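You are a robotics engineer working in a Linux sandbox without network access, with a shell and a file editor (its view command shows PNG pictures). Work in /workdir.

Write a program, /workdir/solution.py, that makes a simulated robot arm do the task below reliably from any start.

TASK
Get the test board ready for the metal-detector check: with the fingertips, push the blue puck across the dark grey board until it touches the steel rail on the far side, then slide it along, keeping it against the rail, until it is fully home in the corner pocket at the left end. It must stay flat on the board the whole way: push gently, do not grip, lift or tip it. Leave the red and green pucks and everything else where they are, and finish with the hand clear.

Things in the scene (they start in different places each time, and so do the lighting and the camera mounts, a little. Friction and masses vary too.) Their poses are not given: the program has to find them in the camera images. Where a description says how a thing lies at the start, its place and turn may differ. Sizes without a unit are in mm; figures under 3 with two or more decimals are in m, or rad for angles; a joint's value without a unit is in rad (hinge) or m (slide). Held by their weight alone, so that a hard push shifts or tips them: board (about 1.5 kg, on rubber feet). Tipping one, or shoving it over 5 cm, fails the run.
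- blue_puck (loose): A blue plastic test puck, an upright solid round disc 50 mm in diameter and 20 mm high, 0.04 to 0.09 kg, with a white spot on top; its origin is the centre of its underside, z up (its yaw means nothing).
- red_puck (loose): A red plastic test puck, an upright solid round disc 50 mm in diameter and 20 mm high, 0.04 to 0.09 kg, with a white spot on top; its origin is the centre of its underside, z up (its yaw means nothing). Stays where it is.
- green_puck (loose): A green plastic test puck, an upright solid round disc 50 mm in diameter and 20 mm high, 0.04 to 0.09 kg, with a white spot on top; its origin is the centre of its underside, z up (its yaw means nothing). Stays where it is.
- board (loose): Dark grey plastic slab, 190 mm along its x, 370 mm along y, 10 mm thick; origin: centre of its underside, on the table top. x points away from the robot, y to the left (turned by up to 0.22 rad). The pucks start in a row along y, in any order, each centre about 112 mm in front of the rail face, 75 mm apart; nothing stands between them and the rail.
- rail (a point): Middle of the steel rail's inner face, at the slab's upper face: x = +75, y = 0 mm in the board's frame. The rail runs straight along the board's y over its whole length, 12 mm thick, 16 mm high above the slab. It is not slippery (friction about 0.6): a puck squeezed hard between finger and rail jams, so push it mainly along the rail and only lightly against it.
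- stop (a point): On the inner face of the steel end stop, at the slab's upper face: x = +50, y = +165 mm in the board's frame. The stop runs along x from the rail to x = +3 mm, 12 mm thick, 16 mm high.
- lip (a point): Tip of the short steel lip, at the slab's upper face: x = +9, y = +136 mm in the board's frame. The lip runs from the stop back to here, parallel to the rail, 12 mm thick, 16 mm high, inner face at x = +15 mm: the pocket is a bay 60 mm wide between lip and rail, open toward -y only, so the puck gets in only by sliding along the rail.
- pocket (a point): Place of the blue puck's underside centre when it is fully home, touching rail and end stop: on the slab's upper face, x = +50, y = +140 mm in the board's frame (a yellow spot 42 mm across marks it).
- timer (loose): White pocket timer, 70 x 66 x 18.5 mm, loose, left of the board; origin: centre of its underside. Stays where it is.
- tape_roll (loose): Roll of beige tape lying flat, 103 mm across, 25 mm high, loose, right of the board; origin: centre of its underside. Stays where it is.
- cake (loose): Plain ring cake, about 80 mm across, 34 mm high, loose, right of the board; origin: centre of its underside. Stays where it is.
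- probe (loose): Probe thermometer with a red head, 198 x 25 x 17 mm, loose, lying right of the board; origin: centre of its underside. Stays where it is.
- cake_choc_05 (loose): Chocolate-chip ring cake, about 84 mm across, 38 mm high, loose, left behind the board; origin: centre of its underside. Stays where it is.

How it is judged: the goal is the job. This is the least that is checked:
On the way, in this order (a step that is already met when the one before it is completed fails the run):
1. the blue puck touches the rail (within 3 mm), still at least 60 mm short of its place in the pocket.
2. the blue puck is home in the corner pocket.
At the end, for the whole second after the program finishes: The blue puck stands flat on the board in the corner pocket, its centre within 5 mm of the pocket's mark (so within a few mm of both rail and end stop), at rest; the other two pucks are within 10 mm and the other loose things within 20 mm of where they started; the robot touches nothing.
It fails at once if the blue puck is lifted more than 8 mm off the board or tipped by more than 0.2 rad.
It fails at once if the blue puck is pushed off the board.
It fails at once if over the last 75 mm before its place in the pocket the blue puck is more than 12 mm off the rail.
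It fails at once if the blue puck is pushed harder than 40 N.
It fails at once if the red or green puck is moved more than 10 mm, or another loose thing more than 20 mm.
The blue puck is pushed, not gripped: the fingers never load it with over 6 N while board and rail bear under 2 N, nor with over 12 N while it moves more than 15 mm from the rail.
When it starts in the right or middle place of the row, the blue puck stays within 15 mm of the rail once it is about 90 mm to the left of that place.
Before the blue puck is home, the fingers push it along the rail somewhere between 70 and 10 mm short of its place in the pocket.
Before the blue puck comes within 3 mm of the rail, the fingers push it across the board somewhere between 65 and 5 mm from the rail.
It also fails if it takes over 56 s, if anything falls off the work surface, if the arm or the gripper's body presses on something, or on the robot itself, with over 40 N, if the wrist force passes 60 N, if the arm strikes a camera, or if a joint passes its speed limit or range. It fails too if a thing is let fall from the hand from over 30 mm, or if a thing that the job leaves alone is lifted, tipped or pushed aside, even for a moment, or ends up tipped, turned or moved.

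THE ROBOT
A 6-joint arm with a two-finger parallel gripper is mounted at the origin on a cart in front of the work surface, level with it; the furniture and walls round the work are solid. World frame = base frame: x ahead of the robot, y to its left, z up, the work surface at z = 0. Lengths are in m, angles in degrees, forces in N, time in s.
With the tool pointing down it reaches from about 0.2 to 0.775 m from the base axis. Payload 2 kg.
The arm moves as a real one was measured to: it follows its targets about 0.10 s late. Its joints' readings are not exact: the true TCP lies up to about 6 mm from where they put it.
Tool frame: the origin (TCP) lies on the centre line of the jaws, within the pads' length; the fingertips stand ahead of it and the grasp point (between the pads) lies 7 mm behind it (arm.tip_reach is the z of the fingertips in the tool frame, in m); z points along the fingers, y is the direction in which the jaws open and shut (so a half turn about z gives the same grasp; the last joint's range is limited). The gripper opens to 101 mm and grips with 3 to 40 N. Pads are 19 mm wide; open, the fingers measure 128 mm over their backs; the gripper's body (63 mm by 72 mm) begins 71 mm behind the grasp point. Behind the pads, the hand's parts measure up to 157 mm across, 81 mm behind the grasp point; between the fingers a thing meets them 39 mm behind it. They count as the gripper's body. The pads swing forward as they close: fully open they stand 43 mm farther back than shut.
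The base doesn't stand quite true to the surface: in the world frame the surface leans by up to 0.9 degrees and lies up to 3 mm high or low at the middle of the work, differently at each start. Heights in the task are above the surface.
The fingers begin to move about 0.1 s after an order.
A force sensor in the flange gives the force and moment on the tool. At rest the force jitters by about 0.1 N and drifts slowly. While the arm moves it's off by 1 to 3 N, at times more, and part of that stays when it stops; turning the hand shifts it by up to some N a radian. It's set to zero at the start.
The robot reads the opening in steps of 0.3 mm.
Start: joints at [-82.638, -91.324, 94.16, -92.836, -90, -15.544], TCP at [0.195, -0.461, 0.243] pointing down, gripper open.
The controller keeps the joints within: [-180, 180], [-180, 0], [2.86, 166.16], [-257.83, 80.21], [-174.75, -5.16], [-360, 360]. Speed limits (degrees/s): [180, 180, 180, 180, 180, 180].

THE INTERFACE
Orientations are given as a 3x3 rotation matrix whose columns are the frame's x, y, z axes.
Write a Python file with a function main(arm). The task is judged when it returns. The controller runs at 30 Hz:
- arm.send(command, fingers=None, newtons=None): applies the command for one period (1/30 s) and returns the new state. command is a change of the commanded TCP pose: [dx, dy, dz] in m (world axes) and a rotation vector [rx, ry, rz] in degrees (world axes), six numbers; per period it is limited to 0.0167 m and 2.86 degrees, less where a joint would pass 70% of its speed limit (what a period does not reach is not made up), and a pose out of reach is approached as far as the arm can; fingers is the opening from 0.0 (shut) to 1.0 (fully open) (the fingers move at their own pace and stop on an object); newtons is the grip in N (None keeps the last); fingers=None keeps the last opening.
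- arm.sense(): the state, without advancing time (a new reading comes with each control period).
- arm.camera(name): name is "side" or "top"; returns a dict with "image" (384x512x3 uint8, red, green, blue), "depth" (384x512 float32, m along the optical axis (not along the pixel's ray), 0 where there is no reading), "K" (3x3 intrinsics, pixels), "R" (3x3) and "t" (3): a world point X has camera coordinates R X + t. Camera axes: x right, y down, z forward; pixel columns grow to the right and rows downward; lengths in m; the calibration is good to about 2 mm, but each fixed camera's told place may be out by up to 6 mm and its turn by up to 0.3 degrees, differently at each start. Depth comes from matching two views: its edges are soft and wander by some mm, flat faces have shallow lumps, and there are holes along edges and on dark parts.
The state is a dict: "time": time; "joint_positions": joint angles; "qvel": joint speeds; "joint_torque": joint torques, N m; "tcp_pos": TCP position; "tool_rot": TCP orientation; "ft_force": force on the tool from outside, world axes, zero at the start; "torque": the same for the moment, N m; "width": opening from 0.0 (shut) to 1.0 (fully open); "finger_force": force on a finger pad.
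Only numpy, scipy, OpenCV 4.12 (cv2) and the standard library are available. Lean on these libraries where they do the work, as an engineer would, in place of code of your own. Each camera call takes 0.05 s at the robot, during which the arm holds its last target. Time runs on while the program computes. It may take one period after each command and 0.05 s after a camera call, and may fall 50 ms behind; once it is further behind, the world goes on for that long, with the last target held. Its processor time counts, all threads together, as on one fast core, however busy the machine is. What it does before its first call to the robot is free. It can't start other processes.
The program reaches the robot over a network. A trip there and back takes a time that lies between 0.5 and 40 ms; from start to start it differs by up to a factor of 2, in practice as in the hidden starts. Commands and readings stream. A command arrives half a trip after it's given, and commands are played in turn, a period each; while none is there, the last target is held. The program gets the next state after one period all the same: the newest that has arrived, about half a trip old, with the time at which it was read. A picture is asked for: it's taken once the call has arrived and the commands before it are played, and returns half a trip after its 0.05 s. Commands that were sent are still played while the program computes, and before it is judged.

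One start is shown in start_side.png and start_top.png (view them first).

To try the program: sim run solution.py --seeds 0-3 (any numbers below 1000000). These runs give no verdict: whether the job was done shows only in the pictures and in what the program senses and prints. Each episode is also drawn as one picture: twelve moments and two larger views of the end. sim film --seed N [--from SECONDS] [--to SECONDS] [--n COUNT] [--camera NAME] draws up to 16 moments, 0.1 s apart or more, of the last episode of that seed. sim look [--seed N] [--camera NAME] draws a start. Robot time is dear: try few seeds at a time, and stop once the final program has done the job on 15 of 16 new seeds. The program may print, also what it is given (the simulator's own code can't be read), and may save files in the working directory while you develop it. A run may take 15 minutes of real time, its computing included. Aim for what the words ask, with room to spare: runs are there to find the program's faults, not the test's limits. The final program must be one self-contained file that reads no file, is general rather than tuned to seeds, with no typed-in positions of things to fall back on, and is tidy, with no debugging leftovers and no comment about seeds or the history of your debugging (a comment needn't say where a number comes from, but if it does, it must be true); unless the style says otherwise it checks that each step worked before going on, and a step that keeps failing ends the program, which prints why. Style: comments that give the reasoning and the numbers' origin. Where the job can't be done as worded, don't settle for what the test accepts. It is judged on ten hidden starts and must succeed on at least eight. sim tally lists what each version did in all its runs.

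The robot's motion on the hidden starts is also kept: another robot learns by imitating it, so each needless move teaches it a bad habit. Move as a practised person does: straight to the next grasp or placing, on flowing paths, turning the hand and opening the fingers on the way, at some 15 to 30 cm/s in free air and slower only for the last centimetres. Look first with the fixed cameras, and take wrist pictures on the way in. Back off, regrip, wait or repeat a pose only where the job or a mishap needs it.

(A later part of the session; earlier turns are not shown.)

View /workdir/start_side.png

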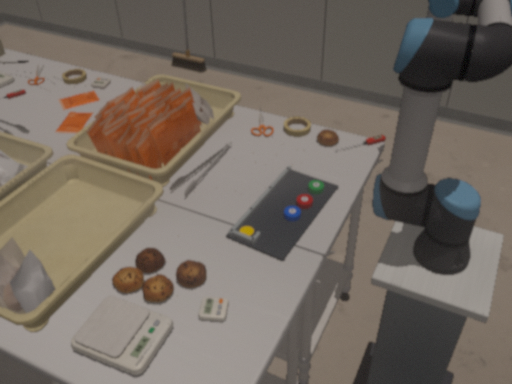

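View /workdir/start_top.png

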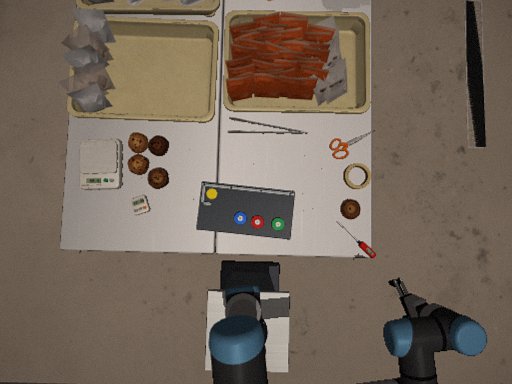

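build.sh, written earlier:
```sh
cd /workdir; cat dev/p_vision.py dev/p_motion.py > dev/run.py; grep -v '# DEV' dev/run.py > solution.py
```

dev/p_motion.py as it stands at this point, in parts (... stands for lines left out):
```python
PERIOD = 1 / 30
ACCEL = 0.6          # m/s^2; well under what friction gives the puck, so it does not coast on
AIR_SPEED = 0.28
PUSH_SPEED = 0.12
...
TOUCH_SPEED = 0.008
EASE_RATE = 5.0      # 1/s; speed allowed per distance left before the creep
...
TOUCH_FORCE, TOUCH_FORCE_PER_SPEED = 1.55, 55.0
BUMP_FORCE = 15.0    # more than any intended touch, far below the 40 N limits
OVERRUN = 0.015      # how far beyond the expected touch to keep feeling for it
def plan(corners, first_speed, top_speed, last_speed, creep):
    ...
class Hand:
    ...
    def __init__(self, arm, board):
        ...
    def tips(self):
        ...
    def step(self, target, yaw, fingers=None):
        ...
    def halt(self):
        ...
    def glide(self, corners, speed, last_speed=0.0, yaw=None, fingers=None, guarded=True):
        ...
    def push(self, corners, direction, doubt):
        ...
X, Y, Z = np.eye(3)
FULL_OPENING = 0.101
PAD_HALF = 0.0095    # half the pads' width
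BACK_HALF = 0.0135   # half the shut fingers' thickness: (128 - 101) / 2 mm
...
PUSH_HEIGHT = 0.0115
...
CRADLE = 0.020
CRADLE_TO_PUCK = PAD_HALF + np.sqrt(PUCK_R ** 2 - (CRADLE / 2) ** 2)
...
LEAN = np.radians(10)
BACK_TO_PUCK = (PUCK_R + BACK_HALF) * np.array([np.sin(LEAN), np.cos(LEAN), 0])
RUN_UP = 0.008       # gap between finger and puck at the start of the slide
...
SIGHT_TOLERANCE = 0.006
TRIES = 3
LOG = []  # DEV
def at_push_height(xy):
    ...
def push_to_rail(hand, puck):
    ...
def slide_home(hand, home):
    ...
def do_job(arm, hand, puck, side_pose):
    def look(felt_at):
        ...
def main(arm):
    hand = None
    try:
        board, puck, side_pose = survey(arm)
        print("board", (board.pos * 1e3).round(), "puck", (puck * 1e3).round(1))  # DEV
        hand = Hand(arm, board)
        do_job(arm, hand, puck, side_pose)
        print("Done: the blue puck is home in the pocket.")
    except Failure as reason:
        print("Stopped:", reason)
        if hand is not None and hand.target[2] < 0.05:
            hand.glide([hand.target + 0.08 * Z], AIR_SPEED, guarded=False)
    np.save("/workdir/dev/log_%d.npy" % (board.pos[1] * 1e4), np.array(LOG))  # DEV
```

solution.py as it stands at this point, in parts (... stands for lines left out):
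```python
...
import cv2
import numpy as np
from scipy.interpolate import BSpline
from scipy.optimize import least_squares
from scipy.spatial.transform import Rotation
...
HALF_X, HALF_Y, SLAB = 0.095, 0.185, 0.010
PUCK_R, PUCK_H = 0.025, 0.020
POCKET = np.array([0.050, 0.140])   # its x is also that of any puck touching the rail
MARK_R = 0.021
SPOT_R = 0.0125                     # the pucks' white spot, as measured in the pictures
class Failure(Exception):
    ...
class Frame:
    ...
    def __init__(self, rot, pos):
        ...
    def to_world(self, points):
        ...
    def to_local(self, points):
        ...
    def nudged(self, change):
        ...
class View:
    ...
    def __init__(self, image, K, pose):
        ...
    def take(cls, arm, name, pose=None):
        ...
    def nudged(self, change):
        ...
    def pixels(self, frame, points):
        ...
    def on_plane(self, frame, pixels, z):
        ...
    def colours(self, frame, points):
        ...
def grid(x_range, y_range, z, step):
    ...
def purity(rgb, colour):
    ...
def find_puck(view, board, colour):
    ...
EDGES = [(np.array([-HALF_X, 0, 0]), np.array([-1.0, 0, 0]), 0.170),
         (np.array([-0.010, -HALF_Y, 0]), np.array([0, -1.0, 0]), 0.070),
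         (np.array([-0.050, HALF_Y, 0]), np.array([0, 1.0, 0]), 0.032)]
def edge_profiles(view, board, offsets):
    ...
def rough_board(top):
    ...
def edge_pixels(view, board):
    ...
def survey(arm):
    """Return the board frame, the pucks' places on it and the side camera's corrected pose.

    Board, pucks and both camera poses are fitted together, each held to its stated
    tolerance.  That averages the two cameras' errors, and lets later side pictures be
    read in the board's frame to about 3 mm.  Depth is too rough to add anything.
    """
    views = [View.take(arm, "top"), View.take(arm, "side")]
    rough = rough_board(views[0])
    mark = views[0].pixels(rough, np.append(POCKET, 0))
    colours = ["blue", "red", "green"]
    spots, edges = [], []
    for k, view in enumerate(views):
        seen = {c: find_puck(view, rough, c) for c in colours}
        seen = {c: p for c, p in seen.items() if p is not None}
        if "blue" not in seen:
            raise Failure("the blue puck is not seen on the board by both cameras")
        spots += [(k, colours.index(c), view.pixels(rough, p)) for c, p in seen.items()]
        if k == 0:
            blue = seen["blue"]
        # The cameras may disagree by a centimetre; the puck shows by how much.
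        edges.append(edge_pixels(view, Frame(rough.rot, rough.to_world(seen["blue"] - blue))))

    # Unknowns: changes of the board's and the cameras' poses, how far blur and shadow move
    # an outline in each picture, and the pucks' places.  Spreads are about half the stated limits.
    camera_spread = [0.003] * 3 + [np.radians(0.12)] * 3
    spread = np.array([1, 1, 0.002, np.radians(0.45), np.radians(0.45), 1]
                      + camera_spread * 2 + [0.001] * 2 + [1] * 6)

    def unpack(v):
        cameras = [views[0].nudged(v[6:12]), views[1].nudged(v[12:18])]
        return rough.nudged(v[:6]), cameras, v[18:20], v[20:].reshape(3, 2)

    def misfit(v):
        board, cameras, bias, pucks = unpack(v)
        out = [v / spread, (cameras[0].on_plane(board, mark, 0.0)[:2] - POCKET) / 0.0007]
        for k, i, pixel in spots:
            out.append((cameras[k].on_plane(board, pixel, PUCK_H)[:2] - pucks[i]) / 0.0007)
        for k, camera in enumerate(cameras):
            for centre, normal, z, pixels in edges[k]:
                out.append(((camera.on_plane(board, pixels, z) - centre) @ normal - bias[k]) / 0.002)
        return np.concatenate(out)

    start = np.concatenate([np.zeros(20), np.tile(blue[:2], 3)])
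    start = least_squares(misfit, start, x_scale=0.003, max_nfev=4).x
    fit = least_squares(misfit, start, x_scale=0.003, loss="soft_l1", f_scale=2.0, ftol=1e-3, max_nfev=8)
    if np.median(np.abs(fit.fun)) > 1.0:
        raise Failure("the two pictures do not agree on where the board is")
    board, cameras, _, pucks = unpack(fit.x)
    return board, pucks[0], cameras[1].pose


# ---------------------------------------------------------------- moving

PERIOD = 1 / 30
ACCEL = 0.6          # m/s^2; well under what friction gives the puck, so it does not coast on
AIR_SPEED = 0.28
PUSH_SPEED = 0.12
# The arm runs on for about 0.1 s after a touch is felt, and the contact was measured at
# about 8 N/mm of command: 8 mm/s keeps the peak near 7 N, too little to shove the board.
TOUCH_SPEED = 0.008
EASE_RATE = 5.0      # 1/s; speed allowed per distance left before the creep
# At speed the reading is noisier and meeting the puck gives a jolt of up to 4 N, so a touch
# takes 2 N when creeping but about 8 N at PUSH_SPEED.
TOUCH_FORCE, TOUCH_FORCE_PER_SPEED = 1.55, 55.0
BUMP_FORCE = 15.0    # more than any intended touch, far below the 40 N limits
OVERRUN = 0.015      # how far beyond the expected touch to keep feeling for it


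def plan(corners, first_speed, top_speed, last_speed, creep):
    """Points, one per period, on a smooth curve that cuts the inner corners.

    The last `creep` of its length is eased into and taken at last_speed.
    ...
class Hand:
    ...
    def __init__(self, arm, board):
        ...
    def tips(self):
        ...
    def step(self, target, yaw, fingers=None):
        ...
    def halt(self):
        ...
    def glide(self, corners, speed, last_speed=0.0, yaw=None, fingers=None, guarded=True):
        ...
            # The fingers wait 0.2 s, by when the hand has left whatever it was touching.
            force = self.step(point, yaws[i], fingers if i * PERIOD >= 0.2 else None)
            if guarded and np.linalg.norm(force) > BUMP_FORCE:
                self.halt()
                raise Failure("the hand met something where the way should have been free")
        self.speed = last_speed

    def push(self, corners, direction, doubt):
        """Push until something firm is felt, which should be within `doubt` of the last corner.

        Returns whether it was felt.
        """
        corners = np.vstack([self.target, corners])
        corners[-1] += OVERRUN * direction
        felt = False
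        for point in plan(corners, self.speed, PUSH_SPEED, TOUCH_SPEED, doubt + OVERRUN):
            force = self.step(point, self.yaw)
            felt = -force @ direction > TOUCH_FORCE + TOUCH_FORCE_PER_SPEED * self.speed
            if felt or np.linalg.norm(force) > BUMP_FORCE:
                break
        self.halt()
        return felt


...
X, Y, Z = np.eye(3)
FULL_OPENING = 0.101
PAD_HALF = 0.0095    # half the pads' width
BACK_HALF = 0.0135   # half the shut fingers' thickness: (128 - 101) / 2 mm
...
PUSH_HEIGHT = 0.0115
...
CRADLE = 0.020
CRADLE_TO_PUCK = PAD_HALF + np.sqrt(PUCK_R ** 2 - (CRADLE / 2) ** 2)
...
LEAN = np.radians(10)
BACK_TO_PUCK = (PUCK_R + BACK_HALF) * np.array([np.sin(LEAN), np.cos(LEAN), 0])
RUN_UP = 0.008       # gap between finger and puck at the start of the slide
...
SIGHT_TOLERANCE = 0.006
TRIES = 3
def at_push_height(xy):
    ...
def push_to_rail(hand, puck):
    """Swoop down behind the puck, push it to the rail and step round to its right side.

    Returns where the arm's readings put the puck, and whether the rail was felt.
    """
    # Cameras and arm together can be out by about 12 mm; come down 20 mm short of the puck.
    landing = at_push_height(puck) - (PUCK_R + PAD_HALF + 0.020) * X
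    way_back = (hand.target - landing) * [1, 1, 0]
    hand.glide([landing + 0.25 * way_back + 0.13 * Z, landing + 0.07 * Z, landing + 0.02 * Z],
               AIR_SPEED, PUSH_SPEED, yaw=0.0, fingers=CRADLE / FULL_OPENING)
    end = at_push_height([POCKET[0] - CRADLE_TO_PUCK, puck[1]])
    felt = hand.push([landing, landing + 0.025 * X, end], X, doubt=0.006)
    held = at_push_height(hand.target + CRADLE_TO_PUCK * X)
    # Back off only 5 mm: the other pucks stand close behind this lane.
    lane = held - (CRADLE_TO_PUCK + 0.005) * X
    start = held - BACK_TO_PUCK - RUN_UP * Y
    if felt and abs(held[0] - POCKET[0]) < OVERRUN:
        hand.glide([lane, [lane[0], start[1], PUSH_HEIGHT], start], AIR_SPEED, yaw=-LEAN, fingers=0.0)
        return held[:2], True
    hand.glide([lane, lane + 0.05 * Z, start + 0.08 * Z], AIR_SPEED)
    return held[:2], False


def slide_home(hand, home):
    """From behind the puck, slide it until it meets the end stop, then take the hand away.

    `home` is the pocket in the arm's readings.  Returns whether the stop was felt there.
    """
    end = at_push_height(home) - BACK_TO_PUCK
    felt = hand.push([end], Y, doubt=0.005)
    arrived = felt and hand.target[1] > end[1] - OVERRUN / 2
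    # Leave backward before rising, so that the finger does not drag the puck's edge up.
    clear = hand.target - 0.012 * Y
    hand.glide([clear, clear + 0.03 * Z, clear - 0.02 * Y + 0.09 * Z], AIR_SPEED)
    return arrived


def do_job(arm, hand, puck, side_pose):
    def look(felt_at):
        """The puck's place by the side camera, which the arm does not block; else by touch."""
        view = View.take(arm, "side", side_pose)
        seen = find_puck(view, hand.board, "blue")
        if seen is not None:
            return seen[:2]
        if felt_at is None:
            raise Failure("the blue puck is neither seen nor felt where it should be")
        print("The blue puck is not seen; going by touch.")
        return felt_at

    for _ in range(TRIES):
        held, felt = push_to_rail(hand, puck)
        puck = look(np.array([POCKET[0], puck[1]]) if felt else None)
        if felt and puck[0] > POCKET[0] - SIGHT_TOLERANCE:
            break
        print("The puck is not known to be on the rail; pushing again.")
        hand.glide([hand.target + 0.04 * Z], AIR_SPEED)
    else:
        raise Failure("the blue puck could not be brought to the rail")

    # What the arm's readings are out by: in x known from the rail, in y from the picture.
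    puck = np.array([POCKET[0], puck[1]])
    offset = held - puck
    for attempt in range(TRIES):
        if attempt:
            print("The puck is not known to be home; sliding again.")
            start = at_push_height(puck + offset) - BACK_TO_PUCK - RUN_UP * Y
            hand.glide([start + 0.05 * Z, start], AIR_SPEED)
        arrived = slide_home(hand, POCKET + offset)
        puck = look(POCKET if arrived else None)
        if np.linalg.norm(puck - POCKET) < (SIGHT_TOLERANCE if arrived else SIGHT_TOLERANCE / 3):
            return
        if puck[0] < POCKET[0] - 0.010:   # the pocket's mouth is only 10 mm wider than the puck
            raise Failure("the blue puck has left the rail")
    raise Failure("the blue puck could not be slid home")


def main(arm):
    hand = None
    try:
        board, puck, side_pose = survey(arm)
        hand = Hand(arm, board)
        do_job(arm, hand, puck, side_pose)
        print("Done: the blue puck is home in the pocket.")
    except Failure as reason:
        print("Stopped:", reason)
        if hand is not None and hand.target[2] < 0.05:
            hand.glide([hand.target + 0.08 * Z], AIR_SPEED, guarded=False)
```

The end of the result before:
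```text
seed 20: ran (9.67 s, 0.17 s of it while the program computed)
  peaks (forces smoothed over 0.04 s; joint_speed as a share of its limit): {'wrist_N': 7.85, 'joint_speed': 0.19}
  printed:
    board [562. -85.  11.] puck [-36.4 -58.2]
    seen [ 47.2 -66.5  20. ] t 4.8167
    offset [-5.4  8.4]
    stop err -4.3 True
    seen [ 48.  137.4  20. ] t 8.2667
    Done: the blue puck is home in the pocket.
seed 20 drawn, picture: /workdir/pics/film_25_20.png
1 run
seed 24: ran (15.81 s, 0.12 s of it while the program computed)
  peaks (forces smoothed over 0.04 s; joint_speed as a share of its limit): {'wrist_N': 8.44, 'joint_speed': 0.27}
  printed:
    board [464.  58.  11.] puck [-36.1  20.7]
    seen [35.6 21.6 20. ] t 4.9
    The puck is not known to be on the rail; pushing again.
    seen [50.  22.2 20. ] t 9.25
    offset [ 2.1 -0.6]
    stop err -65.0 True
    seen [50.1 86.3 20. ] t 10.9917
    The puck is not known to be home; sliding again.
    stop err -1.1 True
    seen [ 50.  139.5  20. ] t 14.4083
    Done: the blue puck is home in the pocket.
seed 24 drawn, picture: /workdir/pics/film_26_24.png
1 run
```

```bash
cd /workdir; rm dev/look_* dev/log_*; python - <<'E'
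s=open('dev/p_vision.py').read()
s=s.replace("    return board, pucks[0], cameras[1].pose","    return board, {colours[i]: pucks[i] for _, i, _ in spots}, cameras[1].pose")
open('dev/p_vision.py','w').write(s)
s=open('dev/p_motion.py').read()
def r(a,b):
    global s
    assert a in s,a
    s=s.replace(a,b)
r("Y, doubt=0.005)","Y, doubt=0.006)")
r('''    felt = hand.push([landing, landing + 0.025 * X, end], X, doubt=0.006)''','''    felt = hand.push([landing, landing + 0.025 * X, end], X)''')
r("[end], Y, doubt=0.006)","[end], Y)")
r('''    def push(self, corners, direction, doubt):
        """Push until something firm is felt, which should be within `doubt` of the last corner.

        Returns whether it was felt.
        """''','''    def push(self, corners, direction):
        """Push until something firm is felt, expected at the last corner; return whether it was."""''')
r("doubt + OVERRUN","CREEP + OVERRUN")
r("OVERRUN = 0.015 ","CREEP = 0.006        # how far before the expected touch to start creeping: the usual error\nOVERRUN = 0.015 ")
r('''def main(arm):''','''def report(view, board, pucks):
    """Print how far each puck is seen from where it should now be."""
    for colour, place in {**pucks, "blue": POCKET}.items():
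        seen = find_puck(view, board, colour)
        if seen is None:
            print(f"The {colour} puck is hidden.")
        else:
            print(f"The {colour} puck is seen {1000 * np.linalg.norm(seen[:2] - place):.1f} mm from its place.")


def main(arm):''')
r("board, puck, side_pose = survey(arm)","board, pucks, side_pose = survey(arm)")
r('(puck * 1e3).round(1))  # DEV\n        hand','pucks)  # DEV\n        hand')
r('''do_job(arm, hand, puck, side_pose)
        print("Done: the blue puck is home in the pocket.")
''','''do_job(arm, hand, pucks["blue"], side_pose)
        print("Done: the blue puck is home in the pocket.")
        report(View.take(arm, "side", side_pose), board, pucks)
''')
r("def do_job(arm, hand, puck, side_pose):\n",'def do_job(arm, hand, puck, side_pose):\n    """Make the two pushes, checking each and repeating one only if it did not arrive."""\n')
r("The puck's place by the side camera, which the arm does not block; else by touch.","The puck's place by the side camera (the arm blocks the top one), else by touch.")
r("    if felt and abs(held[0] - POCKET[0]) < OVERRUN:\n","    if felt and held[0] > POCKET[0] - OVERRUN:\n")
r("    hand.glide([lane, lane + 0.05 * Z,","    # Short of the rail there is no room to step round: rise, out of the side camera's way.\n    hand.glide([lane, lane + 0.05 * Z,")
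r("# m/s^2; well under what friction gives the puck, so it does not coast on","# m/s^2; the puck stops with the hand for any friction over 0.06")
r("# The arm runs on for about 0.1 s after a touch is felt, and the contact was measured at\n# about 8 N/mm of command: 8 mm/s keeps the peak near 7 N, too little to shove the board.","# The arm runs on for about 0.1 s after a touch is felt, and the contact was measured at\n# about 8 N per mm of command: 8 mm/s keeps the peak near 7 N, half the board's weight.")
open('dev/p_motion.py','w').write(s)
E
sh dev/build.sh; cat solution.py; sim run solution.py --seeds 100-107
```

```text
"""Push the blue puck across the test board to the rail, then along it into the pocket.

Plan: find the board and the pucks with the two fixed cameras; push the puck to the
rail in the cradle of the slightly open fingers; step round it; slide it home with
the back of the shut fingers.  Both pushes end by touch and are checked by sight.
Lengths are in m, forces in N, times in s.
"""
import cv2
import numpy as np
from scipy.interpolate import BSpline
from scipy.optimize import least_squares
from scipy.spatial.transform import Rotation

cv2.setNumThreads(1)

# From the task.  The board frame used here has its origin on the slab's UPPER face.
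HALF_X, HALF_Y, SLAB = 0.095, 0.185, 0.010
PUCK_R, PUCK_H = 0.025, 0.020
POCKET = np.array([0.050, 0.140])   # its x is also that of any puck touching the rail
MARK_R = 0.021
SPOT_R = 0.0125                     # the pucks' white spot, as measured in the pictures


class Failure(Exception):
    """A step could not be done; the text says why."""


# ---------------------------------------------------------------- seeing

class Frame:
    """A rigid frame; rot and pos give its pose in the world."""

    def __init__(self, rot, pos):
        self.rot, self.pos = rot, np.asarray(pos, float)

    def to_world(self, points):
        return np.asarray(points) @ self.rot.T + self.pos

    def to_local(self, points):
        return (np.asarray(points) - self.pos) @ self.rot

    def nudged(self, change):
        """Shifted by change[:3] and turned by the rotation vector change[3:]."""
        return Frame(Rotation.from_rotvec(change[3:]).as_matrix() @ self.rot, self.pos + change[:3])


class View:
    """A colour picture and the pose of the camera that took it."""

    def __init__(self, image, K, pose):
        self.image, self.K, self.pose = image, K, pose

    @classmethod
    def take(cls, arm, name, pose=None):
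        shot = arm.camera(name)
        told = Frame(shot["R"].T, -shot["R"].T @ shot["t"])
        return cls(shot["image"].astype(np.float32), shot["K"], pose or told)

    def nudged(self, change):
        return View(self.image, self.K, self.pose.nudged(change))

    def pixels(self, frame, points):
        p = self.pose.to_local(frame.to_world(points)) @ self.K.T
        return p[..., :2] / p[..., 2:]

    def on_plane(self, frame, pixels, z):
        """Where the pixels' rays meet the plane at height z of the frame."""
        rays = np.insert(pixels, 2, 1.0, axis=-1) @ np.linalg.inv(self.K).T @ self.pose.rot.T @ frame.rot
        eye = frame.to_local(self.pose.pos)
        return eye + rays * (z - eye[2]) / rays[..., 2:]

    def colours(self, frame, points):
        uv = self.pixels(frame, points).astype(np.float32)
        return cv2.remap(self.image, uv, None, cv2.INTER_LINEAR)


def grid(x_range, y_range, z, step):
    x, y = np.meshgrid(np.arange(*x_range, step), np.arange(*y_range, step), indexing="ij")
    return np.dstack([x, y, np.full_like(x, z)])


def purity(rgb, colour):
    """How far a colour's channels stand above the others, as a share of the brightest."""
    r, g, b = cv2.split(rgb)
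    lead = {"red": r - np.maximum(g, b), "green": g - np.maximum(r, b),
            "blue": b - np.maximum(r, g), "yellow": np.minimum(r, g) - b}[colour]
    # The 20 grey levels keep noise on dark parts from counting as colour.
    return np.maximum(lead, 0) / (np.maximum(np.maximum(r, g), b) + 20)


def find_puck(view, board, colour):
    """Board coordinates of the white spot on a puck, or None if it is not seen.

    The spot is flat, at a known height and never behind the steel.  It is found as a
    colourless disc in a coloured ring, which a shadow across it does not shift.
    """
    step = 0.002
    points = grid((-HALF_X - 0.02, HALF_X + 0.02), (-HALF_Y - 0.02, HALF_Y + 0.02), PUCK_H, step)
    rgb = view.colours(board, points)
    grey = np.median(rgb[::4, ::4], axis=(0, 1))   # the slab's colour is the light's
    tint = purity(rgb * (grey.mean() / grey), colour)
    radius = np.hypot(*np.mgrid[-10:11, -10:11]) * step
    disc, ring = radius < SPOT_R - 0.002, (radius > SPOT_R + 0.001) & (radius < PUCK_R - 0.005)
    centre, around = (cv2.filter2D(tint, -1, (m / m.sum()).astype(np.float32)) for m in (disc, ring))
    score = around - centre
    # The ring must close all round; a place just beside the puck has colour on one side only.
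    circle = np.abs(radius - (SPOT_R + 0.004)) < step / 2
    closed = cv2.erode(cv2.blur(tint, (3, 3)), circle.astype(np.uint8)) - centre
    best = np.unravel_index(np.argmax(closed), closed.shape)
    if closed[best] < 0.03:
        return None
    near = np.linalg.norm(points - points[best], axis=-1) < SPOT_R
    weights = np.maximum(score[near] - 0.7 * score[near].max(), 0)
    return np.average(points[near], axis=0, weights=weights)


# The slab's three edges without steel on them: (a point, outward normal, half the length used).
EDGES = [(np.array([-HALF_X, 0, 0]), np.array([-1.0, 0, 0]), 0.170),
         (np.array([-0.010, -HALF_Y, 0]), np.array([0, -1.0, 0]), 0.070),
         (np.array([-0.050, HALF_Y, 0]), np.array([0, 1.0, 0]), 0.032)]


def edge_profiles(view, board, offsets):
    """For each edge, the points and brightness along short lines that cross its outline."""
    eye = board.to_local(view.pose.pos)
    for centre, normal, half in EDGES:
        z = -SLAB if (eye - centre) @ normal > 0 else 0.0   # a dark side face that shows ends at the table
        along = np.arange(-half, half, 0.008)[:, None, None] * np.cross([0, 0, 1], normal)
        points = centre + [0, 0, z] + along + offsets[:, None] * normal
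        yield centre, normal, z, points, view.colours(board, points).mean(axis=-1)


def rough_board(top):
    """Board frame from the yellow mark and the turn at which the slab's edges show best."""
    level = Frame(np.eye(3), [0, 0, SLAB])
    step = 0.002
    points = grid((0.2, 0.85), (-0.45, 0.55), 0.0, step)   # what the arm can reach in front of it
    best, best_contrast = None, 0.2
    yellow = purity(top.colours(level, points), "yellow")
    yellow = yellow > 0.6 * yellow.max()
    count, labels, stats, _ = cv2.connectedComponentsWithStats(yellow.astype(np.uint8))
    for i in range(1, count):
        if not 0.5 < stats[i, cv2.CC_STAT_AREA] * step ** 2 / (np.pi * MARK_R ** 2) < 2.0:
            continue
        centre = level.to_world(points[labels == i].mean(axis=0))
        for yaw in np.arange(-0.3, 0.3, 0.015):
            rot = Rotation.from_euler("z", yaw).as_matrix()
            board = Frame(rot, centre - rot @ np.append(POCKET, 0))
            pairs = np.vstack([e[-1] for e in edge_profiles(top, board, np.array([-0.005, 0.005]))])
            contrast = np.mean((pairs[:, 1] - pairs[:, 0]) / (pairs.sum(axis=1) + 1))
            if contrast > best_contrast:
                best, best_contrast = board, contrast
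    if best is None:
        raise Failure("the board with its yellow mark is not in the top picture")
    return best


def edge_pixels(view, board):
    """For each edge, the pixels at which the brightness is half way from slab to table."""
    found = []
    for centre, normal, z, points, grey in edge_profiles(view, board, np.arange(-0.014, 0.0141, 0.0005)):
        hits = []
        for line, values in zip(points, grey):
            dark, light = values[:8].mean(), values[-8:].mean()
            if light > 1.4 * dark:
                middle = (dark + light) / 2
                i = np.flatnonzero(values < middle)[-1]
                if i + 1 < len(values):
                    share = (middle - values[i]) / (values[i + 1] - values[i])
                    hits.append(line[i] + share * (line[i + 1] - line[i]))
        if hits:
            found.append((centre, normal, z, view.pixels(board, np.array(hits))))
    return found


def survey(arm):
    """Return the board frame, the pucks' places on it and the side camera's corrected pose.

    Board, pucks and both camera poses are fitted together, each held to its stated
    tolerance.  That averages the two cameras' errors, and lets later side pictures be
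    read in the board's frame to about 3 mm.  Depth is too rough to add anything.
    """
    views = [View.take(arm, "top"), View.take(arm, "side")]
    rough = rough_board(views[0])
    mark = views[0].pixels(rough, np.append(POCKET, 0))
    colours = ["blue", "red", "green"]
    spots, edges = [], []
    for k, view in enumerate(views):
        seen = {c: find_puck(view, rough, c) for c in colours}
        seen = {c: p for c, p in seen.items() if p is not None}
        if "blue" not in seen:
            raise Failure("the blue puck is not seen on the board by both cameras")
        spots += [(k, colours.index(c), view.pixels(rough, p)) for c, p in seen.items()]
        if k == 0:
            blue = seen["blue"]
        # The cameras may disagree by a centimetre; the puck shows by how much.
        edges.append(edge_pixels(view, Frame(rough.rot, rough.to_world(seen["blue"] - blue))))

    # Unknowns: changes of the board's and the cameras' poses, how far blur and shadow move
    # an outline in each picture, and the pucks' places.  Spreads are about half the stated limits.
    camera_spread = [0.003] * 3 + [np.radians(0.12)] * 3
    spread = np.array([1, 1, 0.002, np.radians(0.45), np.radians(0.45), 1]
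                      + camera_spread * 2 + [0.001] * 2 + [1] * 6)

    def unpack(v):
        cameras = [views[0].nudged(v[6:12]), views[1].nudged(v[12:18])]
        return rough.nudged(v[:6]), cameras, v[18:20], v[20:].reshape(3, 2)

    def misfit(v):
        board, cameras, bias, pucks = unpack(v)
        out = [v / spread, (cameras[0].on_plane(board, mark, 0.0)[:2] - POCKET) / 0.0007]
        for k, i, pixel in spots:
            out.append((cameras[k].on_plane(board, pixel, PUCK_H)[:2] - pucks[i]) / 0.0007)
        for k, camera in enumerate(cameras):
            for centre, normal, z, pixels in edges[k]:
                out.append(((camera.on_plane(board, pixels, z) - centre) @ normal - bias[k]) / 0.002)
        return np.concatenate(out)

    start = np.concatenate([np.zeros(20), np.tile(blue[:2], 3)])
    start = least_squares(misfit, start, x_scale=0.003, max_nfev=4).x
    fit = least_squares(misfit, start, x_scale=0.003, loss="soft_l1", f_scale=2.0, ftol=1e-3, max_nfev=8)
    if np.median(np.abs(fit.fun)) > 1.0:
        raise Failure("the two pictures do not agree on where the board is")
    board, cameras, _, pucks = unpack(fit.x)
    return board, {colours[i]: pucks[i] for _, i, _ in spots}, cameras[1].pose


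# ---------------------------------------------------------------- moving

PERIOD = 1 / 30
ACCEL = 0.6          # m/s^2; the puck stops with the hand for any friction over 0.06
AIR_SPEED = 0.28
PUSH_SPEED = 0.12
# The arm runs on for about 0.1 s after a touch is felt, and the contact was measured at
# about 8 N per mm of command: 8 mm/s keeps the peak near 7 N, half the board's weight.
TOUCH_SPEED = 0.008
EASE_RATE = 5.0      # 1/s; speed allowed per distance left before the creep
# At speed the reading is noisier and meeting the puck gives a jolt of up to 4 N, so a touch
# takes 2 N when creeping but about 8 N at PUSH_SPEED.
TOUCH_FORCE, TOUCH_FORCE_PER_SPEED = 1.55, 55.0
BUMP_FORCE = 15.0    # more than any intended touch, far below the 40 N limits
CREEP = 0.006        # how far before the expected touch to start creeping: the usual error
OVERRUN = 0.015      # how far beyond the expected touch to keep feeling for it


def plan(corners, first_speed, top_speed, last_speed, creep):
    """Points, one per period, on a smooth curve that cuts the inner corners.

    The last `creep` of its length is eased into and taken at last_speed.
    """
    degree = min(2, len(corners) - 1)
    knots = np.pad(np.linspace(0, 1, len(corners) - degree + 1), degree, mode="edge")
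    path = BSpline(knots, corners, degree)(np.linspace(0, 1, 300))
    steps = np.linalg.norm(np.diff(path, axis=0), axis=1) + 1e-9
    s = np.append(0, np.cumsum(steps))
    bend = np.linalg.norm(np.gradient(np.gradient(path, s, axis=0), s, axis=0), axis=1)
    limit = np.minimum(top_speed, np.sqrt(ACCEL / (bend + 1e-6)))
    if creep:
        limit = np.minimum(limit, last_speed + EASE_RATE * np.maximum(s[-1] - creep - s, 0))
    limit[0], limit[-1] = first_speed, last_speed
    # The highest speeds from which every limit can be met at ACCEL.
    speed = np.sqrt(np.min(limit ** 2 + 2 * ACCEL * np.abs(s[:, None] - s), axis=1))
    times = np.append(0, np.cumsum(2 * steps / (speed[1:] + speed[:-1])))
    ticks = np.linspace(0, times[-1], int(np.ceil(times[-1] / PERIOD)) + 1)[1:]
    return np.column_stack([np.interp(ticks, times, axis) for axis in path.T])


class Hand:
    """Moves the fingertips, pointing down, along paths given in the board's frame."""

    def __init__(self, arm, board):
        self.arm, self.board = arm, board
        self.state = arm.sense()
        self.target, self.speed = self.tips(), 0.0
        x_axis = self.state["tool_rot"][:, 0] @ board.rot
        self.yaw = np.arctan2(x_axis[1], x_axis[0])
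        self.forces = [self.state["ft_force"]]

    def tips(self):
        """Where the joints' readings put the point between the fingertips."""
        return self.board.to_local(self.state["tcp_pos"] + self.arm.tip_reach * self.state["tool_rot"][:, 2])

    def step(self, target, yaw, fingers=None):
        """Command one period; return the force that has newly come up, in board axes."""
        shift = self.board.rot @ (target - self.target)
        self.state = self.arm.send([*shift, 0, 0, np.degrees(yaw - self.yaw)], fingers=fingers)
        self.target, self.yaw, self.speed = target, yaw, np.linalg.norm(shift) / PERIOD
        # The sensor's zero wanders by several N, so compare with about 0.3 s ago.
        self.forces.append(self.state["ft_force"])
        before = np.median(self.forces[-14:-4] or self.forces, axis=0)
        return (self.forces[-1] - before) @ self.board.rot

    def halt(self):
        """Take back the lead that the target has on the arm."""
        self.step(self.tips(), self.yaw)
        self.speed = 0.0

    def glide(self, corners, speed, last_speed=0.0, yaw=None, fingers=None, guarded=True):
        """Move through free air, turning the hand and setting the fingers on the way."""
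        points = plan(np.vstack([self.target, corners]), self.speed, speed, last_speed, 0.0)
        share = np.linspace(0, 1, len(points) + 1)[1:]
        turn = 0.0 if yaw is None else yaw - self.yaw
        yaws = self.yaw + turn * share ** 2 * (3 - 2 * share)
        for i, point in enumerate(points):
            # The fingers wait 0.2 s, by when the hand has left whatever it was touching.
            force = self.step(point, yaws[i], fingers if i * PERIOD >= 0.2 else None)
            if guarded and np.linalg.norm(force) > BUMP_FORCE:
                self.halt()
                raise Failure("the hand met something where the way should have been free")
        self.speed = last_speed

    def push(self, corners, direction):
        """Push until something firm is felt, expected at the last corner; return whether it was."""
        corners = np.vstack([self.target, corners])
        corners[-1] += OVERRUN * direction
        felt = False
        for point in plan(corners, self.speed, PUSH_SPEED, TOUCH_SPEED, CREEP + OVERRUN):
            force = self.step(point, self.yaw)
            felt = -force @ direction > TOUCH_FORCE + TOUCH_FORCE_PER_SPEED * self.speed
            if felt or np.linalg.norm(force) > BUMP_FORCE:
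                break
        self.halt()
        return felt


# ---------------------------------------------------------------- the job

X, Y, Z = np.eye(3)
FULL_OPENING = 0.101
PAD_HALF = 0.0095    # half the pads' width
BACK_HALF = 0.0135   # half the shut fingers' thickness: (128 - 101) / 2 mm
# Trial touches met the slab at a reading of 0 to 6.5 mm, so this leaves the tips 5 to 12 mm
# above it: clear of the slab, and lower than the rail's top, so the puck is not levered over.
PUSH_HEIGHT = 0.0115
# Fingers this far apart hold the puck on their two inner edges and draw it to the middle,
# yet are narrower (47 mm) than the puck itself, so they pass its neighbours.
CRADLE = 0.020
CRADLE_TO_PUCK = PAD_HALF + np.sqrt(PUCK_R ** 2 - (CRADLE / 2) ** 2)
# The sliding face leans toward the rail by this much, to keep the puck on it.  With friction
# 0.6 the puck would wedge at a lean of 90 - 2 atan(0.6) = 28 degrees; at 10 it takes 0.84.
LEAN = np.radians(10)
BACK_TO_PUCK = (PUCK_R + BACK_HALF) * np.array([np.sin(LEAN), np.cos(LEAN), 0])
RUN_UP = 0.008       # gap between finger and puck at the start of the slide
# Touch shows that the puck is against the steel.  Pictures, good to about 3 mm, show that it
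# really was the steel that was felt.
SIGHT_TOLERANCE = 0.006
TRIES = 3


def at_push_height(xy):
    return np.array([xy[0], xy[1], PUSH_HEIGHT])


def push_to_rail(hand, puck):
    """Swoop down behind the puck, push it to the rail and step round to its right side.

    Returns where the arm's readings put the puck, and whether the rail was felt.
    """
    # Cameras and arm together can be out by about 12 mm; come down 20 mm short of the puck.
    landing = at_push_height(puck) - (PUCK_R + PAD_HALF + 0.020) * X
    way_back = (hand.target - landing) * [1, 1, 0]
    hand.glide([landing + 0.25 * way_back + 0.13 * Z, landing + 0.07 * Z, landing + 0.02 * Z],
               AIR_SPEED, PUSH_SPEED, yaw=0.0, fingers=CRADLE / FULL_OPENING)
    end = at_push_height([POCKET[0] - CRADLE_TO_PUCK, puck[1]])
    felt = hand.push([landing, landing + 0.025 * X, end], X)
    held = at_push_height(hand.target + CRADLE_TO_PUCK * X)
    # Back off only 5 mm: the other pucks stand close behind this lane.
    lane = held - (CRADLE_TO_PUCK + 0.005) * X
    start = held - BACK_TO_PUCK - RUN_UP * Y
    if felt and held[0] > POCKET[0] - OVERRUN:
        hand.glide([lane, [lane[0], start[1], PUSH_HEIGHT], start], AIR_SPEED, yaw=-LEAN, fingers=0.0)
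        return held[:2], True
    # Short of the rail there is no room to step round: rise, out of the side camera's way.
    hand.glide([lane, lane + 0.05 * Z, start + 0.08 * Z], AIR_SPEED)
    return held[:2], False


def slide_home(hand, home):
    """From behind the puck, slide it until it meets the end stop, then take the hand away.

    `home` is the pocket in the arm's readings.  Returns whether the stop was felt there.
    """
    end = at_push_height(home) - BACK_TO_PUCK
    felt = hand.push([end], Y)
    arrived = felt and hand.target[1] > end[1] - OVERRUN / 2
    # Leave backward before rising, so that the finger does not drag the puck's edge up.
    clear = hand.target - 0.012 * Y
    hand.glide([clear, clear + 0.03 * Z, clear - 0.02 * Y + 0.09 * Z], AIR_SPEED)
    return arrived


def do_job(arm, hand, puck, side_pose):
    """Make the two pushes, checking each and repeating one only if it did not arrive."""
    def look(felt_at):
        """The puck's place by the side camera (the arm blocks the top one), else by touch."""
        view = View.take(arm, "side", side_pose)
        seen = find_puck(view, hand.board, "blue")
        if seen is not None:
            return seen[:2]
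        if felt_at is None:
            raise Failure("the blue puck is neither seen nor felt where it should be")
        print("The blue puck is not seen; going by touch.")
        return felt_at

    for _ in range(TRIES):
        held, felt = push_to_rail(hand, puck)
        puck = look(np.array([POCKET[0], puck[1]]) if felt else None)
        if felt and puck[0] > POCKET[0] - SIGHT_TOLERANCE:
            break
        print("The puck is not known to be on the rail; pushing again.")
        hand.glide([hand.target + 0.04 * Z], AIR_SPEED)
    else:
        raise Failure("the blue puck could not be brought to the rail")

    # What the arm's readings are out by: in x known from the rail, in y from the picture.
    puck = np.array([POCKET[0], puck[1]])
    offset = held - puck
    for attempt in range(TRIES):
        if attempt:
            print("The puck is not known to be home; sliding again.")
            start = at_push_height(puck + offset) - BACK_TO_PUCK - RUN_UP * Y
            hand.glide([start + 0.05 * Z, start], AIR_SPEED)
        arrived = slide_home(hand, POCKET + offset)
        puck = look(POCKET if arrived else None)
        if np.linalg.norm(puck - POCKET) < (SIGHT_TOLERANCE if arrived else SIGHT_TOLERANCE / 3):
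            return
        if puck[0] < POCKET[0] - 0.010:   # the pocket's mouth is only 10 mm wider than the puck
            raise Failure("the blue puck has left the rail")
    raise Failure("the blue puck could not be slid home")


def report(view, board, pucks):
    """Print how far each puck is seen from where it should now be."""
    for colour, place in {**pucks, "blue": POCKET}.items():
        seen = find_puck(view, board, colour)
        if seen is None:
            print(f"The {colour} puck is hidden.")
        else:
            print(f"The {colour} puck is seen {1000 * np.linalg.norm(seen[:2] - place):.1f} mm from its place.")


def main(arm):
    hand = None
    try:
        board, pucks, side_pose = survey(arm)
        hand = Hand(arm, board)
        do_job(arm, hand, pucks["blue"], side_pose)
        print("Done: the blue puck is home in the pocket.")
        report(View.take(arm, "side", side_pose), board, pucks)
    except Failure as reason:
        print("Stopped:", reason)
        if hand is not None and hand.target[2] < 0.05:
            hand.glide([hand.target + 0.08 * Z], AIR_SPEED, guarded=False)
seed 100: ran (11.43 s, 0.3 s of it while the program computed)
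  peaks (forces smoothed over 0.04 s; joint_speed as a share of its limit): {'wrist_N': 5.69, 'joint_speed': 0.21}
  printed:
    Done: the blue puck is home in the pocket.
    The blue puck is seen 0.3 mm from its place.
    The red puck is seen 0.1 mm from its place.
    The green puck is seen 0.5 mm from its place.
seed 101: ran (11.34 s, 0.34 s of it while the program computed)
  peaks (forces smoothed over 0.04 s; joint_speed as a share of its limit): {'wrist_N': 7.17, 'joint_speed': 0.2}
  printed:
    Done: the blue puck is home in the pocket.
    The blue puck is seen 1.0 mm from its place.
    The red puck is seen 0.4 mm from its place.
    The green puck is seen 0.4 mm from its place.
seed 102: ran (11.19 s, 0.33 s of it while the program computed)
  peaks (forces smoothed over 0.04 s; joint_speed as a share of its limit): {'wrist_N': 6.41, 'joint_speed': 0.21}
  printed:
    Done: the blue puck is home in the pocket.
    The blue puck is seen 0.7 mm from its place.
    The red puck is seen 0.4 mm from its place.
    The green puck is seen 0.5 mm from its place.
seed 103: ran (11.07 s, 0.37 s of it while the program computed)
  peaks (forces smoothed over 0.04 s; joint_speed as a share of its limit): {'wrist_N': 8.08, 'joint_speed': 0.24}
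  printed:
    Done: the blue puck is home in the pocket.
    The blue puck is seen 0.6 mm from its place.
    The red puck is seen 0.6 mm from its place.
    The green puck is seen 0.2 mm from its place.
seed 104: ran (11.87 s, 0.12 s of it while the program computed)
  peaks (forces smoothed over 0.04 s; joint_speed as a share of its limit): {'wrist_N': 8.11, 'joint_speed': 0.24}
  printed:
    Done: the blue puck is home in the pocket.
    The blue puck is seen 0.7 mm from its place.
    The red puck is seen 0.2 mm from its place.
    The green puck is seen 0.1 mm from its place.
seed 105: ran (11.52 s, 0.3 s of it while the program computed)
  peaks (forces smoothed over 0.04 s; joint_speed as a share of its limit): {'wrist_N': 8.88, 'joint_speed': 0.2}
  printed:
    Done: the blue puck is home in the pocket.
    The blue puck is seen 0.4 mm from its place.
    The red puck is seen 0.4 mm from its place.
    The green puck is seen 0.3 mm from its place.
seed 106: ran (11.02 s, 0.2 s of it while the program computed)
  peaks (forces smoothed over 0.04 s; joint_speed as a share of its limit): {'wrist_N': 6.68, 'joint_speed': 0.19}
  printed:
    Done: the blue puck is home in the pocket.
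    The blue puck is seen 1.0 mm from its place.
    The red puck is seen 0.4 mm from its place.
    The green puck is seen 0.3 mm from its place.
seed 107: ran (10.3 s, 0.19 s of it while the program computed)
  peaks (forces smoothed over 0.04 s; joint_speed as a share of its limit): {'wrist_N': 5.79, 'joint_speed': 0.2}
  printed:
    Done: the blue puck is home in the pocket.
    The blue puck is seen 1.5 mm from its place.
    The red puck is seen 0.3 mm from its place.
    The green puck is seen 0.1 mm from its place.
seed 100 drawn, picture: /workdir/pics/film_34_100.png
seed 101 drawn, picture: /workdir/pics/film_34_101.png
seed 102 drawn, picture: /workdir/pics/film_34_102.png
seed 103 drawn, picture: /workdir/pics/film_34_103.png
seed 104 drawn, picture: /workdir/pics/film_34_104.png
seed 105 drawn, picture: /workdir/pics/film_34_105.png
seed 106 drawn, picture: /workdir/pics/film_34_106.png
seed 107 drawn, picture: /workdir/pics/film_34_107.png
8 run
```

```bash
cd /workdir; sim film --seed 104 --from 3.2 --to 10.6 --n 16 --camera side
```

View /workdir/pics/film_34_105.png

```text
picture: /workdir/pics/part_1_104.png
```

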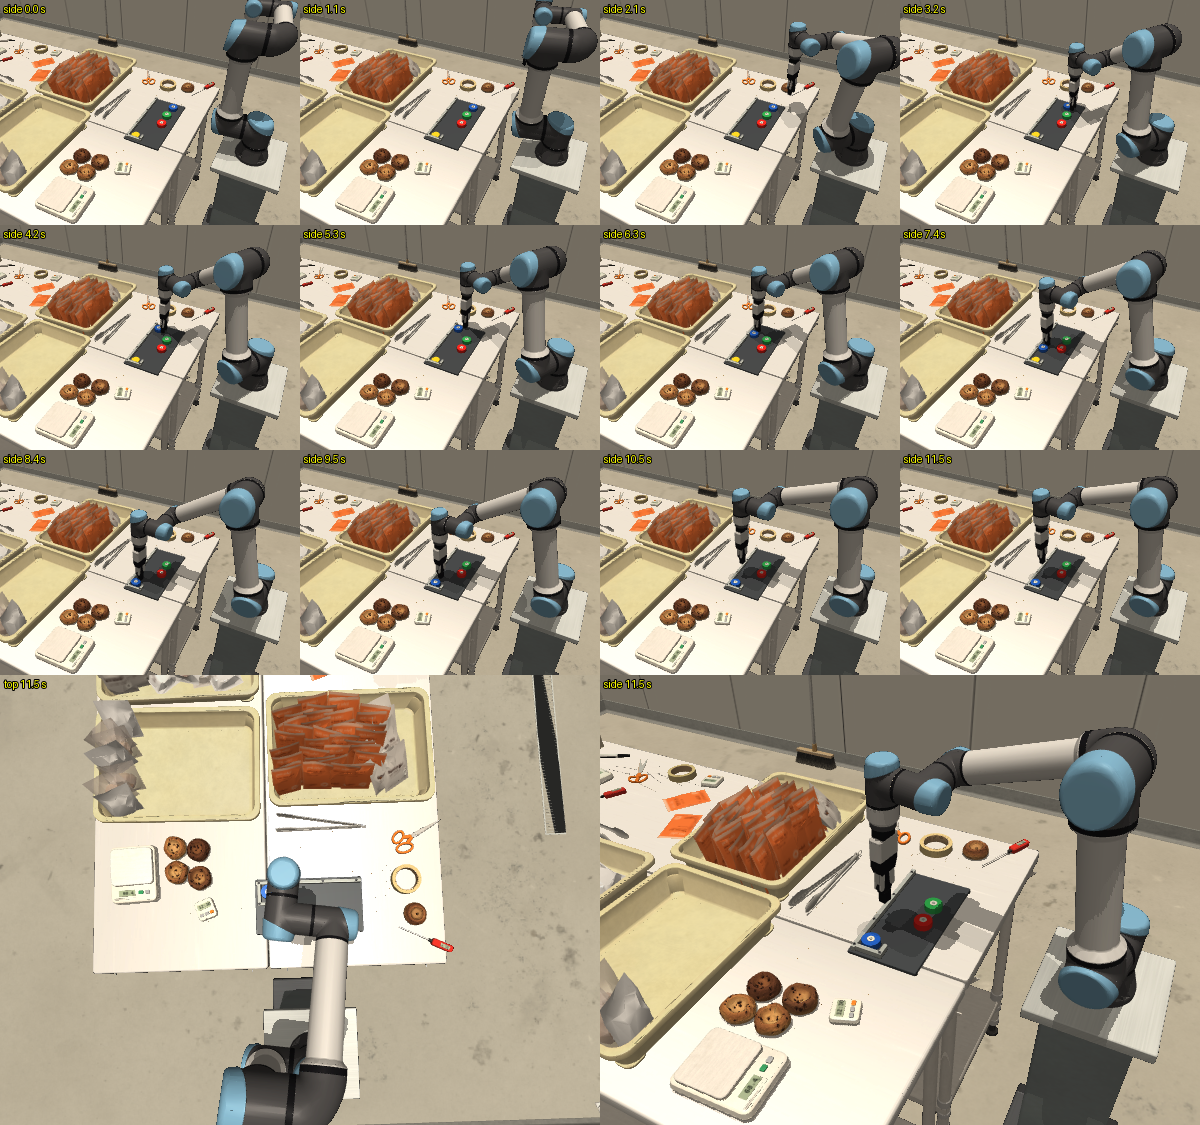

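View /workdir/pics/part_1_104.png

```bash
cd /workdir; cp solution.py dev/track.py; cat >> dev/track.py <<'E'
_survey=survey; S={}
def survey(arm):
    r=_survey(arm); S['p']=r[2]; return r
_step=Hand.step; n=[0]
def step(self,t,y,f=None):
    F=_step(self,t,y,f)
    if abs(y+LEAN)<1e-6 and t[2]<.012 and self.speed>.05:
        n[0]+=1
        if n[0]%8==0:
            p=find_puck(View.take(self.arm,'side',S['p']),self.board,'blue'); print('track',None if p is None else (p[:2]*1e3).round(1))
    return F
Hand.step=step
E
sim run dev/track.py --seeds 105,23 | grep -E "seed|track|Done|Stop"
```

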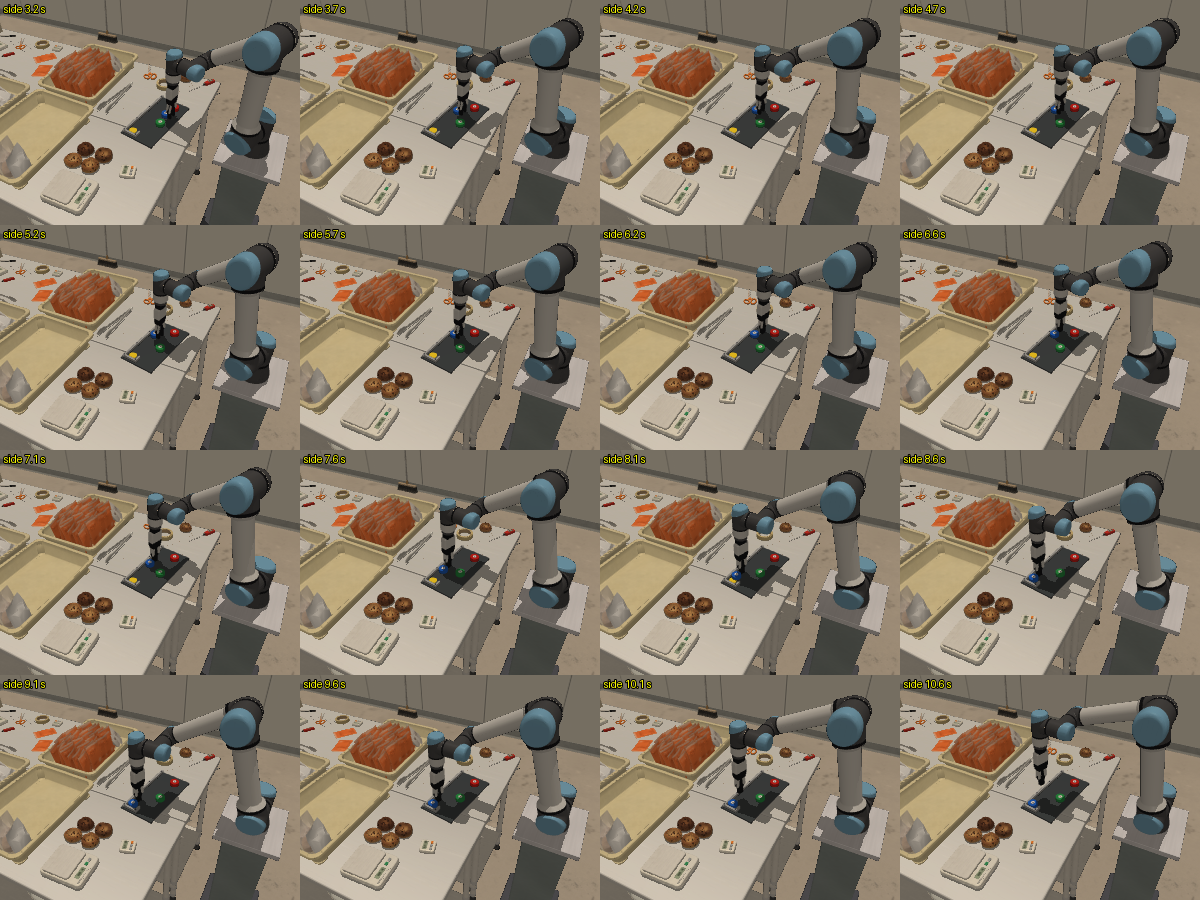

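```text
seed 105: ran (12.07 s, 0.12 s of it while the program computed)
    track [  49.7 -120.5]
    track [ 49.9 -88.3]
    track [ 49.9 -56. ]
    track [ 49.7 -23.8]
    track [49.7  8.3]
    track [49.7 40.5]
    track [49.7 72.5]
    track [ 49.6 104.7]
    Done: the blue puck is home in the pocket.
seed 23: ran (12.42 s, 0.13 s of it while the program computed)
    track [  50. -121.]
    track [ 50.1 -89.2]
    track [ 49.8 -56.8]
    track [ 49.9 -24.9]
    track [49.5  7. ]
    track [49.4 38.7]
    track [49.4 70.8]
    track [ 49.3 102.9]
    Done: the blue puck is home in the pocket.
seed 23 drawn, picture: /workdir/pics/film_36_23.png
seed 105 drawn, picture: /workdir/pics/film_36_105.png
```

```bash
cd /workdir; sim run solution.py --seeds 108-115 | grep -v drawn; sim tally
```

```text
seed 108: ran (10.29 s, 0.19 s of it while the program computed)
  peaks (forces smoothed over 0.04 s; joint_speed as a share of its limit): {'wrist_N': 7.3, 'joint_speed': 0.24}
  printed:
    Done: the blue puck is home in the pocket.
    The blue puck is seen 0.6 mm from its place.
    The red puck is seen 0.3 mm from its place.
    The green puck is seen 0.2 mm from its place.
seed 109: ran (10.89 s, 0.18 s of it while the program computed)
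  peaks (forces smoothed over 0.04 s; joint_speed as a share of its limit): {'wrist_N': 8.4, 'joint_speed': 0.22}
  printed:
    Done: the blue puck is home in the pocket.
    The blue puck is seen 0.8 mm from its place.
    The red puck is seen 0.3 mm from its place.
    The green puck is seen 0.4 mm from its place.
seed 110: ran (12.27 s, 0.18 s of it while the program computed)
  peaks (forces smoothed over 0.04 s; joint_speed as a share of its limit): {'wrist_N': 7.24, 'joint_speed': 0.22}
  printed:
    Done: the blue puck is home in the pocket.
    The blue puck is seen 1.6 mm from its place.
    The red puck is seen 1.3 mm from its place.
    The green puck is seen 0.4 mm from its place.
seed 111: ran (10.93 s, 0.18 s of it while the program computed)
  peaks (forces smoothed over 0.04 s; joint_speed as a share of its limit): {'wrist_N': 5.68, 'joint_speed': 0.18}
  printed:
    Done: the blue puck is home in the pocket.
    The blue puck is seen 1.5 mm from its place.
    The red puck is seen 0.6 mm from its place.
    The green puck is seen 0.3 mm from its place.
seed 112: ran (11.18 s, 0.12 s of it while the program computed)
  peaks (forces smoothed over 0.04 s; joint_speed as a share of its limit): {'wrist_N': 6.55, 'joint_speed': 0.26}
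  printed:
    Done: the blue puck is home in the pocket.
    The blue puck is seen 0.7 mm from its place.
    The red puck is seen 0.6 mm from its place.
    The green puck is seen 0.2 mm from its place.
seed 113: ran (10.68 s, 0.44 s of it while the program computed)
  peaks (forces smoothed over 0.04 s; joint_speed as a share of its limit): {'wrist_N': 6.91, 'joint_speed': 0.17}
  printed:
    Done: the blue puck is home in the pocket.
    The blue puck is seen 0.9 mm from its place.
    The red puck is seen 0.7 mm from its place.
    The green puck is seen 0.3 mm from its place.
seed 114: ran (11.35 s, 0.24 s of it while the program computed)
  peaks (forces smoothed over 0.04 s; joint_speed as a share of its limit): {'wrist_N': 6.07, 'joint_speed': 0.19}
  printed:
    Done: the blue puck is home in the pocket.
    The blue puck is seen 0.4 mm from its place.
    The red puck is seen 0.8 mm from its place.
    The green puck is seen 0.2 mm from its place.
seed 115: ran (11.73 s, 0.21 s of it while the program computed)
  peaks (forces smoothed over 0.04 s; joint_speed as a share of its limit): {'wrist_N': 7.27, 'joint_speed': 0.19}
  printed:
    Done: the blue puck is home in the pocket.
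    The blue puck is seen 1.0 mm from its place.
    The red puck is seen 0.3 mm from its place.
    The green puck is seen 0.3 mm from its place.
8 run
version 1, dev/grab.py: 4 runs, on seeds 0-3; peak wrist force 0 N, highest fall 0 mm, largest shift of a thing to be left alone 0 mm
version 2, dev/fing.py: 1 runs, on seeds 0; peak wrist force 0 N, highest fall 0 mm, largest shift of a thing to be left alone 0 mm
version 3, dev/run.py: 3 runs, on seeds 0-2; peak wrist force 35 N, highest fall 0 mm, largest shift of a thing to be left alone 0 mm
version 4, dev/run.py: 10 runs, on seeds 10-19; peak wrist force 18 N, highest fall 0 mm, largest shift of a thing to be left alone 0 mm
version 5, dev/run.py: 4 runs, on seeds 20-23; peak wrist force 8 N, highest fall 0 mm, largest shift of a thing to be left alone 0 mm
version 6, dev/run.py: 2 runs, on seeds 20,22; peak wrist force 7 N, highest fall 0 mm, largest shift of a thing to be left alone 0 mm
version 7, dev/run.py: 1 runs, on seeds 20; peak wrist force 8 N, highest fall 0 mm, largest shift of a thing to be left alone 0 mm
version 8, dev/fault.py: 1 runs, on seeds 24; peak wrist force 8 N, highest fall 0 mm, largest shift of a thing to be left alone 0 mm
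version 9, solution.py as it stands: 16 runs, on seeds 100-115; peak wrist force 9 N, highest fall 0 mm, largest shift of a thing to be left alone 0 mm
version 10, dev/track.py: 2 runs, on seeds 23,105; peak wrist force 7 N, highest fall 0 mm, largest shift of a thing to be left alone 0 mm
```

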